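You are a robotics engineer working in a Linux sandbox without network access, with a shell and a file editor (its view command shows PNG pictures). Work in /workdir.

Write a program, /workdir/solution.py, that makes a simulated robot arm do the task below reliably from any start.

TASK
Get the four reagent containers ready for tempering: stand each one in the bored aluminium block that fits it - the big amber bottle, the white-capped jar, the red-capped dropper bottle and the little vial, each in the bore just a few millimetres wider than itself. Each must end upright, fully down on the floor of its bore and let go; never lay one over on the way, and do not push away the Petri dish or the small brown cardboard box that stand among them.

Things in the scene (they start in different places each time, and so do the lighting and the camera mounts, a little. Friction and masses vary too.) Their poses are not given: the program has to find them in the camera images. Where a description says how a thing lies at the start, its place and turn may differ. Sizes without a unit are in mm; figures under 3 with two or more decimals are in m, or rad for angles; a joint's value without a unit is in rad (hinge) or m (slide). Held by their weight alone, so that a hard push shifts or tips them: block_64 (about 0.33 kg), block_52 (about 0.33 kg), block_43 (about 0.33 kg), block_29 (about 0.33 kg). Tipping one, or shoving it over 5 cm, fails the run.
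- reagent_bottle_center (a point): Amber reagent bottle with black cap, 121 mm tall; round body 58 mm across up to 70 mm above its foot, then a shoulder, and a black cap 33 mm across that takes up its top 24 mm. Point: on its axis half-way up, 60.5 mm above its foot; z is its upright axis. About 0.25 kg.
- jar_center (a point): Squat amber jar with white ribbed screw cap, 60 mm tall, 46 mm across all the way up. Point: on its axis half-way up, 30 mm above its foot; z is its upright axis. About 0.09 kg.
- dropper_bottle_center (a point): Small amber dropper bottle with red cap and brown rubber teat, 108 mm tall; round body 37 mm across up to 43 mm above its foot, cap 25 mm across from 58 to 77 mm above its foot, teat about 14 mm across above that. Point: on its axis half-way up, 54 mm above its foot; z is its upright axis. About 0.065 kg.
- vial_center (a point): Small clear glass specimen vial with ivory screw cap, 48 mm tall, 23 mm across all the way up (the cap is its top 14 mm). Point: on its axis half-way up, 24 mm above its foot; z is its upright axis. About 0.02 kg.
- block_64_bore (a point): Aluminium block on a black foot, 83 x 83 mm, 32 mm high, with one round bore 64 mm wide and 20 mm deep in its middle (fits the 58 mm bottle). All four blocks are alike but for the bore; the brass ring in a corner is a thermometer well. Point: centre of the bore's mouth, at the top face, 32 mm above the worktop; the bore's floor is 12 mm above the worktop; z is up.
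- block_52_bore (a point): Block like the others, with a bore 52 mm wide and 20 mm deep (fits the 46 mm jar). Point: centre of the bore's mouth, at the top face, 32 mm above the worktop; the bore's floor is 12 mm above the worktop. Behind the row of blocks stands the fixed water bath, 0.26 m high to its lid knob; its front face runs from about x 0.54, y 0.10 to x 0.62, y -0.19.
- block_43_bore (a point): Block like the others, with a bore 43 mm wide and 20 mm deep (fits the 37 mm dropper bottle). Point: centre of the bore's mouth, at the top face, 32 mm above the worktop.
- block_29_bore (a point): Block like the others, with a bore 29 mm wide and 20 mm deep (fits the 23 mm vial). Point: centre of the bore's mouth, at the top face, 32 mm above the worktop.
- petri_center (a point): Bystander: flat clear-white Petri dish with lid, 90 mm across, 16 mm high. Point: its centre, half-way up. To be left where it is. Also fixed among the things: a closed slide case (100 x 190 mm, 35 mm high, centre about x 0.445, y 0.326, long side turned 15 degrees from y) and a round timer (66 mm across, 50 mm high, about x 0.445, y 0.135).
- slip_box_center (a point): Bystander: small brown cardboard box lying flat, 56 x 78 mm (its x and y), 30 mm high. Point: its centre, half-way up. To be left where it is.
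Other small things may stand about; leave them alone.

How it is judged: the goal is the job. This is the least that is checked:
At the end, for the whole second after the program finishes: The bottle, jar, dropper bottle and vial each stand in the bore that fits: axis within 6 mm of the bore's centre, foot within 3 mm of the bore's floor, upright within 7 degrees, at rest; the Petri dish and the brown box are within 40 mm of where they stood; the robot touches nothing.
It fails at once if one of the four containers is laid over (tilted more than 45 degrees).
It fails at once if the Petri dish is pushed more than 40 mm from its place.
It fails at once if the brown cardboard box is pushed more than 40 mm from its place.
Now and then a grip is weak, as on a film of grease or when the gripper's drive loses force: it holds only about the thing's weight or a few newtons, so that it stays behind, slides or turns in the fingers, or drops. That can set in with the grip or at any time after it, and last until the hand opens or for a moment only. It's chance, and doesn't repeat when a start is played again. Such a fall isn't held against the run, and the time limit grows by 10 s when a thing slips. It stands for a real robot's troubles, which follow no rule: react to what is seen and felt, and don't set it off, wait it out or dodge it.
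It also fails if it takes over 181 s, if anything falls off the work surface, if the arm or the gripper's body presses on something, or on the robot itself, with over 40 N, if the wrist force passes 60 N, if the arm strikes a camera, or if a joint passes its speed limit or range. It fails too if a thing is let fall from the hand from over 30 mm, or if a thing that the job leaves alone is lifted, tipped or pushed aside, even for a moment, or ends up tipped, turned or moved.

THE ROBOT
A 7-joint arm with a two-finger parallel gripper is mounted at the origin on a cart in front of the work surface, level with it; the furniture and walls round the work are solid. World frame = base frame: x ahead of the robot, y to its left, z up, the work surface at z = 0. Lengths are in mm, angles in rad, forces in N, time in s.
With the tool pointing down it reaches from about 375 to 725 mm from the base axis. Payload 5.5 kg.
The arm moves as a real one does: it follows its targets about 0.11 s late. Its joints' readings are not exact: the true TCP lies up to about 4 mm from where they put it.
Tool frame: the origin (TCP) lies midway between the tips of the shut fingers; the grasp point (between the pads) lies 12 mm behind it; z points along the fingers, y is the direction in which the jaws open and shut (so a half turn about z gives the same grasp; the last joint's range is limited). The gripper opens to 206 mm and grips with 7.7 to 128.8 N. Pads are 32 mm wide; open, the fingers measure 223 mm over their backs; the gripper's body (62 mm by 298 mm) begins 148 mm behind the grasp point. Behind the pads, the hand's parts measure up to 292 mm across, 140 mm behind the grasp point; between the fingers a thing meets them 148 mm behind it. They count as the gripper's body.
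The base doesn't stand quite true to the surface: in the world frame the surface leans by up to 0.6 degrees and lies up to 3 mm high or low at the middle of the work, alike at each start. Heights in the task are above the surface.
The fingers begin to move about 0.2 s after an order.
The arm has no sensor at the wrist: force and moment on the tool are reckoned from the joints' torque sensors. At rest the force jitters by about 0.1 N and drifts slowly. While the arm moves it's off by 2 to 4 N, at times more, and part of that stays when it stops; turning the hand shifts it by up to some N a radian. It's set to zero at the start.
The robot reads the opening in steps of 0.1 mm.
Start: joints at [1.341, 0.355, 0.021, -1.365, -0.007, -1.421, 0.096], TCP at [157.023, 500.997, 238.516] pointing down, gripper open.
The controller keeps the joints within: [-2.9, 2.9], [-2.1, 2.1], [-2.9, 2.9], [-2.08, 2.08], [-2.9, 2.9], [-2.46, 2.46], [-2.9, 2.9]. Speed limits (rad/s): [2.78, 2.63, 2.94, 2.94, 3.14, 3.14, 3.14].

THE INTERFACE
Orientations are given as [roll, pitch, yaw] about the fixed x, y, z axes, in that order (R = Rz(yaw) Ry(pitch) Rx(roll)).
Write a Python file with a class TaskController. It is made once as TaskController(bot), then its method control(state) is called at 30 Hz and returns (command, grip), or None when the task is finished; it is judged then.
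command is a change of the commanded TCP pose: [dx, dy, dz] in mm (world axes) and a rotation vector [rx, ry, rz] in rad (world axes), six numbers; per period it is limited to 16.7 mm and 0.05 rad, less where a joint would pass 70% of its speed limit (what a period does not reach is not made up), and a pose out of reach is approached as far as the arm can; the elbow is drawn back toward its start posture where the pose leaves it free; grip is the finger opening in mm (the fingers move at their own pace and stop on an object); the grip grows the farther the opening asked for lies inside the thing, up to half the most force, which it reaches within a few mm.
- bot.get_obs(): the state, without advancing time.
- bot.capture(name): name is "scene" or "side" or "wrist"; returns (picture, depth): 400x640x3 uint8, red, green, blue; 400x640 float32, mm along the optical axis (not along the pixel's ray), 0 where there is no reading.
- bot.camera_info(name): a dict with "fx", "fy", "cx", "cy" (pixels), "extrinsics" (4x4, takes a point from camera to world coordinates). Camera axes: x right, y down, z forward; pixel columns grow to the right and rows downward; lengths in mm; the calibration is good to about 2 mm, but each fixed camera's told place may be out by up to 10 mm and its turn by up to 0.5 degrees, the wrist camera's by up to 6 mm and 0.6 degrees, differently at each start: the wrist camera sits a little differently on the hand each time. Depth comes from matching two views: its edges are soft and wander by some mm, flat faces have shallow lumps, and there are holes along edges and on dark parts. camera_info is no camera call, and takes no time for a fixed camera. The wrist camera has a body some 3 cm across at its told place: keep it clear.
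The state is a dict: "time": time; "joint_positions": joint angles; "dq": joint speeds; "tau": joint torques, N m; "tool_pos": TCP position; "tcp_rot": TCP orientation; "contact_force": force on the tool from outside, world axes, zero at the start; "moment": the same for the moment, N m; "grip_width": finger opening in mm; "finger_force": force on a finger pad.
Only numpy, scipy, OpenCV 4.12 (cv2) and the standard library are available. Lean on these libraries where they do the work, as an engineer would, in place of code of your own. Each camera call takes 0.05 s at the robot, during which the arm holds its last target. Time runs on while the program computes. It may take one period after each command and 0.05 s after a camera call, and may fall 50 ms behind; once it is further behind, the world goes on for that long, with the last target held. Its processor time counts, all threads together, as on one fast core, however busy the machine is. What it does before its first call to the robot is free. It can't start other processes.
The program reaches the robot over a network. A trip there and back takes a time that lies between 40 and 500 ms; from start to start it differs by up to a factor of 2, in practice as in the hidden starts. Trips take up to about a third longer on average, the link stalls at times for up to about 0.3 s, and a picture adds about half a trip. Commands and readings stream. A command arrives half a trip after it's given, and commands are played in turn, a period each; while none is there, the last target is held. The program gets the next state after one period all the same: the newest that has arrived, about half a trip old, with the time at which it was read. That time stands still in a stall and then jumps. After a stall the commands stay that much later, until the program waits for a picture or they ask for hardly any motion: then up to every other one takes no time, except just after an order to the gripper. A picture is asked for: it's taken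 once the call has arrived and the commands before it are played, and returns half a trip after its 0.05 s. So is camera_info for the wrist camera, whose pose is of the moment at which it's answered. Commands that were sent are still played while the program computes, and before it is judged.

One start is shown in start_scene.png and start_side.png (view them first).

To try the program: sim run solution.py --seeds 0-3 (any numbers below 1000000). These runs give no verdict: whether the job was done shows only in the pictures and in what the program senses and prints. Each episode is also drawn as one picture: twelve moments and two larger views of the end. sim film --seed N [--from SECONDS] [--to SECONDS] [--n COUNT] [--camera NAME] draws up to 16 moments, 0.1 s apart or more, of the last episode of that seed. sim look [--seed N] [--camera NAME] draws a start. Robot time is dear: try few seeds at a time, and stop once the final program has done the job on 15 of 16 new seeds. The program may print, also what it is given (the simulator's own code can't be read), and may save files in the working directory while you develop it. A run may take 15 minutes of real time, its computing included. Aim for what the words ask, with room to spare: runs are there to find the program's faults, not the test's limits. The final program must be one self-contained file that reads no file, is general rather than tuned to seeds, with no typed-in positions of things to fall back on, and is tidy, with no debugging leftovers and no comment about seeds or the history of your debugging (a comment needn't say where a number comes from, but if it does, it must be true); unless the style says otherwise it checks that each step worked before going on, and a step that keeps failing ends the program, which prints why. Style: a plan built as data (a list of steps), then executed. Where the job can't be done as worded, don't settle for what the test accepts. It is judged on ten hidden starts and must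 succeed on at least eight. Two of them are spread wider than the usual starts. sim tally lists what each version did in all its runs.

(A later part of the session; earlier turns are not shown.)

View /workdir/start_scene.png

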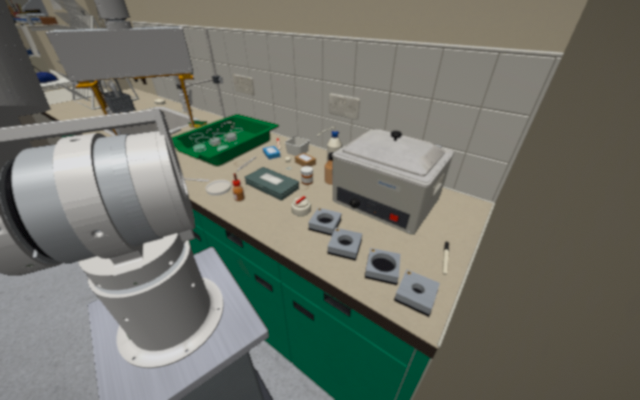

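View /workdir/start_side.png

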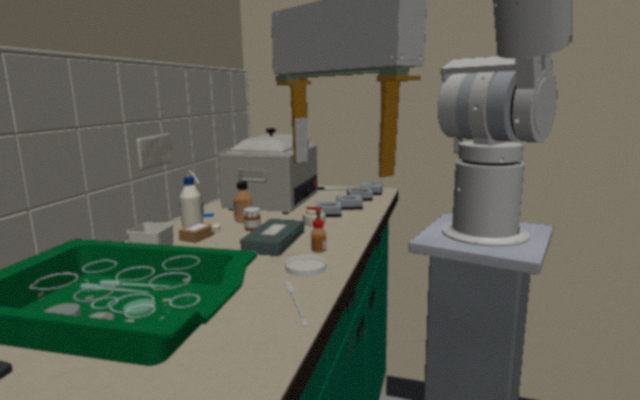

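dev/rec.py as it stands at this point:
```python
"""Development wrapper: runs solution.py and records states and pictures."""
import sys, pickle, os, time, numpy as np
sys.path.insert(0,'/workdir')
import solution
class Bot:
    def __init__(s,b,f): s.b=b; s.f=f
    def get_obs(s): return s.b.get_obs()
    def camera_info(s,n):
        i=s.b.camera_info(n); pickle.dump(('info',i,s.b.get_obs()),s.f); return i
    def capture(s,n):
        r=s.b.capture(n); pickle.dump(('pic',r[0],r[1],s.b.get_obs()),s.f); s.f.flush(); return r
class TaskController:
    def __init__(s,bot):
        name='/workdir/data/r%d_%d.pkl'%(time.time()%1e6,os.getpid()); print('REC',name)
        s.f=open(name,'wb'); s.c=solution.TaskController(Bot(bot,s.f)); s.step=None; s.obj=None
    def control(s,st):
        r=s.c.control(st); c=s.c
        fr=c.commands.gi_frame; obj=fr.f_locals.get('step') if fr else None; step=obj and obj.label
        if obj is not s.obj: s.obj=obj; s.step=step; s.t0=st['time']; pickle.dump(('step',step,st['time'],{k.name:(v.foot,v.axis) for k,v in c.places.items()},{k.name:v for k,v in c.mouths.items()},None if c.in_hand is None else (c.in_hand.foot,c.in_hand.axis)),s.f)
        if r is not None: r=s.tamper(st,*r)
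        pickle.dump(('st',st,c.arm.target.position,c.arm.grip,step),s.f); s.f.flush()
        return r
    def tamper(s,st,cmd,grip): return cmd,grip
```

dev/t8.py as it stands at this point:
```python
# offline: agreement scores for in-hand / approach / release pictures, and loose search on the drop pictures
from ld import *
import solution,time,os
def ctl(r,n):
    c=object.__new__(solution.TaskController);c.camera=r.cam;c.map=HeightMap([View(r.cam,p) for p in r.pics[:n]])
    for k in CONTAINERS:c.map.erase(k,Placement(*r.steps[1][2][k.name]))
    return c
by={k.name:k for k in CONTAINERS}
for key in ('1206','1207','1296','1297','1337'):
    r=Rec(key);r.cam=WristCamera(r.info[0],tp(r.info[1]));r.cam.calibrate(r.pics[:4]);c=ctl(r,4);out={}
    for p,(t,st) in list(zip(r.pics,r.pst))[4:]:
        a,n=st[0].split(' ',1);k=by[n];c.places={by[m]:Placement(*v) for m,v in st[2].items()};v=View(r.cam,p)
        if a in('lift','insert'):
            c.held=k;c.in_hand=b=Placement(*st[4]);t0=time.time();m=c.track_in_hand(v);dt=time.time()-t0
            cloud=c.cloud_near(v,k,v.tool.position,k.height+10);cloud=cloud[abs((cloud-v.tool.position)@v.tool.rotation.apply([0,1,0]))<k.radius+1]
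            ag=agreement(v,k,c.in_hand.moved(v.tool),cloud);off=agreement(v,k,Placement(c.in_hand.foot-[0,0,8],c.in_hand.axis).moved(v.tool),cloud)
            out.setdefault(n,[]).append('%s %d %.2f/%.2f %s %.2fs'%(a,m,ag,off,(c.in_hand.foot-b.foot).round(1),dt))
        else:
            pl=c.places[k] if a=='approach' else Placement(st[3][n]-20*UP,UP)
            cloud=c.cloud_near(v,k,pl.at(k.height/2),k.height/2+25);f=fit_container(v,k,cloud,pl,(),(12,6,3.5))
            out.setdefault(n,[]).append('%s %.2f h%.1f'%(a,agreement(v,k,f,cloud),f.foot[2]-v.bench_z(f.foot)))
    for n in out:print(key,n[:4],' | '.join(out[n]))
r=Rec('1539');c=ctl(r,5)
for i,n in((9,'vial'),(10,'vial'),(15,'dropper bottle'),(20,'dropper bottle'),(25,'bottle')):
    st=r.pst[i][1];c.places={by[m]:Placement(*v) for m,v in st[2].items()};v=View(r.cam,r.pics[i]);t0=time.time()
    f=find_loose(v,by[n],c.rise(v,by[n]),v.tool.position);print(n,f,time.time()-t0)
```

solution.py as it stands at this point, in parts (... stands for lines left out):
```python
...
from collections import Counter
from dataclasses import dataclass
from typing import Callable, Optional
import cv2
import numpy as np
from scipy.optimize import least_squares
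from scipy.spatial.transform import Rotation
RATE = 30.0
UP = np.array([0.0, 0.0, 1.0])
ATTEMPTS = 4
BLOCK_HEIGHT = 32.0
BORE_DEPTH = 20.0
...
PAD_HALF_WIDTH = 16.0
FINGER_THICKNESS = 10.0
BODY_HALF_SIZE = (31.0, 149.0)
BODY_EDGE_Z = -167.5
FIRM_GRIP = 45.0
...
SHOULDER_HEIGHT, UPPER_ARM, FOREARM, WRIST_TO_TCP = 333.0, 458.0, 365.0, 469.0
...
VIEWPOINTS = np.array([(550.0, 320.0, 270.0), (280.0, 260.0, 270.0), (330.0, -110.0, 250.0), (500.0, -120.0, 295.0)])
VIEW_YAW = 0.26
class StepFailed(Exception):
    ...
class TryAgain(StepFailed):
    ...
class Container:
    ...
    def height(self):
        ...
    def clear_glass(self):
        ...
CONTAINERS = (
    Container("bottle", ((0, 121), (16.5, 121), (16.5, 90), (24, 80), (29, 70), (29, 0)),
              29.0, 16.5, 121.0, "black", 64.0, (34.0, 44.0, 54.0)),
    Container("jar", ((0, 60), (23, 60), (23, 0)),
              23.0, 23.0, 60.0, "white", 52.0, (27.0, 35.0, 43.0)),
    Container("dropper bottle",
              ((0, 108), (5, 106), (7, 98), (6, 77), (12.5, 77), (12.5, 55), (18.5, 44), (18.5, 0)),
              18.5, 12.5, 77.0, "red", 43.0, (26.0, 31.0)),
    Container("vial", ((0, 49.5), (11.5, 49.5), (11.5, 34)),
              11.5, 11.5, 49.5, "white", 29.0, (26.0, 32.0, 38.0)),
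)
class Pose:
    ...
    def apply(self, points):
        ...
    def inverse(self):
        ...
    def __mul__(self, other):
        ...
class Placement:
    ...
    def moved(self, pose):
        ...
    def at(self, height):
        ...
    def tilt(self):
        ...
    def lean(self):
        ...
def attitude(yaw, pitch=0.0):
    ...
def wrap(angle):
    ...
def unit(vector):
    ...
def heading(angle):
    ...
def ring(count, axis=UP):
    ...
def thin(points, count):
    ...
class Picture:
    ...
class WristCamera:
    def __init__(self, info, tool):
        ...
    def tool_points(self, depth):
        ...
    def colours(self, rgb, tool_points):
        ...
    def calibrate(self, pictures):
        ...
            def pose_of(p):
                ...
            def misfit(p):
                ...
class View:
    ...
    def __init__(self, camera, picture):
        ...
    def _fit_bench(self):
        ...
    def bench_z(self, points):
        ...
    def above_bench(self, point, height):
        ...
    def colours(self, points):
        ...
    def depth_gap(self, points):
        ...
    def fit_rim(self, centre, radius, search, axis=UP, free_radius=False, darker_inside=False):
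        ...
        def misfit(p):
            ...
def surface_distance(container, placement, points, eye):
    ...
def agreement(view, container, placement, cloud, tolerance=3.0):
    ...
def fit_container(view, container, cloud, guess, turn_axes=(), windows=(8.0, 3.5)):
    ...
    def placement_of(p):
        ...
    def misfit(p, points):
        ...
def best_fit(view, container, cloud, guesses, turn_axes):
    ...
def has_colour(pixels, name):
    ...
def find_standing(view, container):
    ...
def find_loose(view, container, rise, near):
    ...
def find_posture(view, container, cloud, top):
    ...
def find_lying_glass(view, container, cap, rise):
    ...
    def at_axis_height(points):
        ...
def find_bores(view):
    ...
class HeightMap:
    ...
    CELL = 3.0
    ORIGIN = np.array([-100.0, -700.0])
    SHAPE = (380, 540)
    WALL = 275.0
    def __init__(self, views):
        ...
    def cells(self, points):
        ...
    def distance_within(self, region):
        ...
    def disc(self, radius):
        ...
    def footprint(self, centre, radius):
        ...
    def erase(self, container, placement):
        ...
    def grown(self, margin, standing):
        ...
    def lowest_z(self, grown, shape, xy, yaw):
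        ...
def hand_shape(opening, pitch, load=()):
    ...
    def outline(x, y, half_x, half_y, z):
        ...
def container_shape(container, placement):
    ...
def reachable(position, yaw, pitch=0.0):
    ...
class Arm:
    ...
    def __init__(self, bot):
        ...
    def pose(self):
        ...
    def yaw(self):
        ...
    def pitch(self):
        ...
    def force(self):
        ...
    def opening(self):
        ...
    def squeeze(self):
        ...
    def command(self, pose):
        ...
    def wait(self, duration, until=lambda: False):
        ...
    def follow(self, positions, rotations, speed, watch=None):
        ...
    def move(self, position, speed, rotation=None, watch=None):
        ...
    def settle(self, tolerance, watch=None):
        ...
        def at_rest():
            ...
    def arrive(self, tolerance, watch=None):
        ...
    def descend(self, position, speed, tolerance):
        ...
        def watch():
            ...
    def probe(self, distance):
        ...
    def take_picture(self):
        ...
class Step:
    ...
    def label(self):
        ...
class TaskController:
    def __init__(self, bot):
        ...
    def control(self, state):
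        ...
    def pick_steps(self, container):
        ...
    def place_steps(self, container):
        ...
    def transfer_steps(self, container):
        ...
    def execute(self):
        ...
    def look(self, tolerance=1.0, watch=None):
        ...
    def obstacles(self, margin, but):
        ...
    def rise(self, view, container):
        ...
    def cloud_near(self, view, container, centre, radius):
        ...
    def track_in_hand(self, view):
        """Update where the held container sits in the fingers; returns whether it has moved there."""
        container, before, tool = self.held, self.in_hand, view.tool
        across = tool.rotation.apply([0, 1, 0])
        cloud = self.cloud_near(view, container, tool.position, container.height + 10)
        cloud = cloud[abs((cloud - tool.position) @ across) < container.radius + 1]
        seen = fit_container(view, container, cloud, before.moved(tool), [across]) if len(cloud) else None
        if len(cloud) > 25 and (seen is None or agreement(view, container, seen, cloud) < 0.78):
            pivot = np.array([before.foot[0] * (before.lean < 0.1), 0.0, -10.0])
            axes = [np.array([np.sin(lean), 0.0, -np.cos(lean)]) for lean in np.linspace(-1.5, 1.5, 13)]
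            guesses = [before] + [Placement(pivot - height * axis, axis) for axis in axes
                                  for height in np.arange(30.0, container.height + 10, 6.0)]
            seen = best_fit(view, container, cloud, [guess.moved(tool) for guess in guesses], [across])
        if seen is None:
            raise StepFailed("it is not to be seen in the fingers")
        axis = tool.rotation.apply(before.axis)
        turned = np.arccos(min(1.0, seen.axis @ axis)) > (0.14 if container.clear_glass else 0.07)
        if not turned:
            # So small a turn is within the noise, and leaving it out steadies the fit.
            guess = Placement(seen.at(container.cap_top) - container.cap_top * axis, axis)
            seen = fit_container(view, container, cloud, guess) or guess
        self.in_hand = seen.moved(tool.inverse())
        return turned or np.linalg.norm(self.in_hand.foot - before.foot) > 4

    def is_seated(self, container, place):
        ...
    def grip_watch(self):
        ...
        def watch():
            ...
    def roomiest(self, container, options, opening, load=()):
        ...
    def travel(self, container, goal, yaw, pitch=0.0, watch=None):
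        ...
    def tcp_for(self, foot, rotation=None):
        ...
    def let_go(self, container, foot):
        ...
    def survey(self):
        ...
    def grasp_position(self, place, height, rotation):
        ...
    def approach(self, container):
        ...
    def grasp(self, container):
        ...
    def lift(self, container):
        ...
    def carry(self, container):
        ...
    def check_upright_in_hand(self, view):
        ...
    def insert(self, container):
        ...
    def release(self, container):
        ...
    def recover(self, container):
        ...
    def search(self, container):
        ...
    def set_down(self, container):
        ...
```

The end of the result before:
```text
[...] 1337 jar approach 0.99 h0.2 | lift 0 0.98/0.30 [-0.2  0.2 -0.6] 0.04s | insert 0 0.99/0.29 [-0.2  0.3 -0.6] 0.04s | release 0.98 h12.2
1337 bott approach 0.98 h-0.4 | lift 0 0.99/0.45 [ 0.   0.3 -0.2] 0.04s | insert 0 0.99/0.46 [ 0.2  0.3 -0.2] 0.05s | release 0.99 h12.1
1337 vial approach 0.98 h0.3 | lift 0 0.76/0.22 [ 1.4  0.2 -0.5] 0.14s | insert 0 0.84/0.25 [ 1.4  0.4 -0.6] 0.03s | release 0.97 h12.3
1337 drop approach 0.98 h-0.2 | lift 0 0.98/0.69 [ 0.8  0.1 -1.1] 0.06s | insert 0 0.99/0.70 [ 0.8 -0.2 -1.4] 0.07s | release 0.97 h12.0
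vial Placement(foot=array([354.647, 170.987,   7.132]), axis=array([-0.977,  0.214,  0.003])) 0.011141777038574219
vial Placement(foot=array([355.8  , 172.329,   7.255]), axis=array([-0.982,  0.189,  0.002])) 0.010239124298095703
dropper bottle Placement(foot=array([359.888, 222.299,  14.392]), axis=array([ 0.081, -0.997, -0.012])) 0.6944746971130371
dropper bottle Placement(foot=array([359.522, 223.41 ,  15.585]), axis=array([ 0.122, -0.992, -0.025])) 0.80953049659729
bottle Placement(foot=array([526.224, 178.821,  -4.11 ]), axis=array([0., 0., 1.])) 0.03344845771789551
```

```bash
cd /workdir; sed -i 's/@ across) < container.radius + 1\]/@ across) < container.radius - 1]/; s/seen, cloud) < 0.78)/seen, cloud) < 0.85)/' solution.py; sed -i 's/<k.radius+1\]/<k.radius-1]/' dev/t8.py; OMP_NUM_THREADS=1 python3 dev/t8.py | grep -E "vial|jar"; sim run dev/rec.py --seeds 5,7
```

```text
1206 vial approach 0.95 h-0.0 | lift 0 0.81/0.28 [-0.7 -0.  -0.2] 0.16s | insert 0 0.85/0.29 [-0.4 -0.2 -0.2] 0.16s | release 0.96 h12.0
1206 jar approach 0.98 h-0.1 | lift 0 0.99/0.30 [ 0.7 -0.2 -0.2] 0.04s | insert 0 0.99/0.30 [ 0.7 -0.1 -0.1] 0.04s | release 0.98 h11.8
1207 jar approach 0.98 h0.1 | lift 0 0.99/0.30 [ 0.2  0.1 -0.6] 0.04s | insert 0 0.99/0.29 [ 0.1  0.1 -0.6] 0.04s | release 0.98 h12.1
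1207 vial approach 0.98 h0.2 | lift 0 0.79/0.27 [ 1.5  0.2 -0.7] 0.17s | insert 0 0.80/0.25 [ 1.3 -0.  -0.6] 0.15s | release 0.97 h12.0
1296 vial approach 0.97 h-0.8 | lift 0 0.82/0.28 [-0.7 -0.1  0.9] 0.17s | insert 0 0.86/0.29 [-0.8 -0.2  0.9] 0.04s | release 0.97 h12.0
1296 jar approach 0.99 h-0.1 | lift 0 0.99/0.29 [0.  0.1 0. ] 0.05s | insert 0 0.99/0.27 [ 0.1  0.2 -0.1] 0.04s | release 0.98 h12.0
1297 jar approach 0.98 h-0.3 | lift 0 0.99/0.29 [0.1 0.3 0.4] 0.04s | insert 0 0.99/0.28 [0.  0.3 0.5] 0.04s | release 0.98 h11.6
1297 vial approach 0.96 h0.1 | lift 0 0.81/0.26 [ 0.2 -0.   0.2] 0.16s | insert 0 0.84/0.25 [0.1 0.2 0.1] 0.16s | release 0.96 h11.8
1337 jar approach 0.99 h0.2 | lift 0 0.98/0.30 [-0.2  0.2 -0.6] 0.04s | insert 0 0.99/0.29 [-0.2  0.3 -0.6] 0.04s | release 0.98 h12.2
1337 vial approach 0.98 h0.3 | lift 0 0.76/0.22 [ 1.4  0.2 -0.5] 0.15s | insert 0 0.84/0.25 [ 1.4  0.4 -0.6] 0.14s | release 0.97 h12.3
vial Placement(foot=array([354.647, 170.987,   7.132]), axis=array([-0.977,  0.214,  0.003])) 0.011416196823120117
vial Placement(foot=array([355.8  , 172.329,   7.255]), axis=array([-0.982,  0.189,  0.002])) 0.010575294494628906
seed 5: ran (135.49 s, 1.88 s of it while the program computed)
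  peaks (forces smoothed over 0.04 s; joint_speed as a share of its limit): {'wrist_N': 29.13, 'joint_speed': 0.36}
  printed:
    REC /workdir/data/r219881_1667.pkl
    75.8 s: step 'lift: dropper bottle' failed: the grip gave way
    134.1 s: all four containers stand in their bores
seed 7: ran (119.35 s, 2.28 s of it while the program computed)
  peaks (forces smoothed over 0.04 s; joint_speed as a share of its limit): {'wrist_N': 21.78, 'joint_speed': 0.4}
  printed:
    REC /workdir/data/r219881_1670.pkl
    118.0 s: all four containers stand in their bores
seed 5 drawn, picture: /workdir/pics/film_15_5.png
seed 7 drawn, picture: /workdir/pics/film_15_7.png
2 run
```

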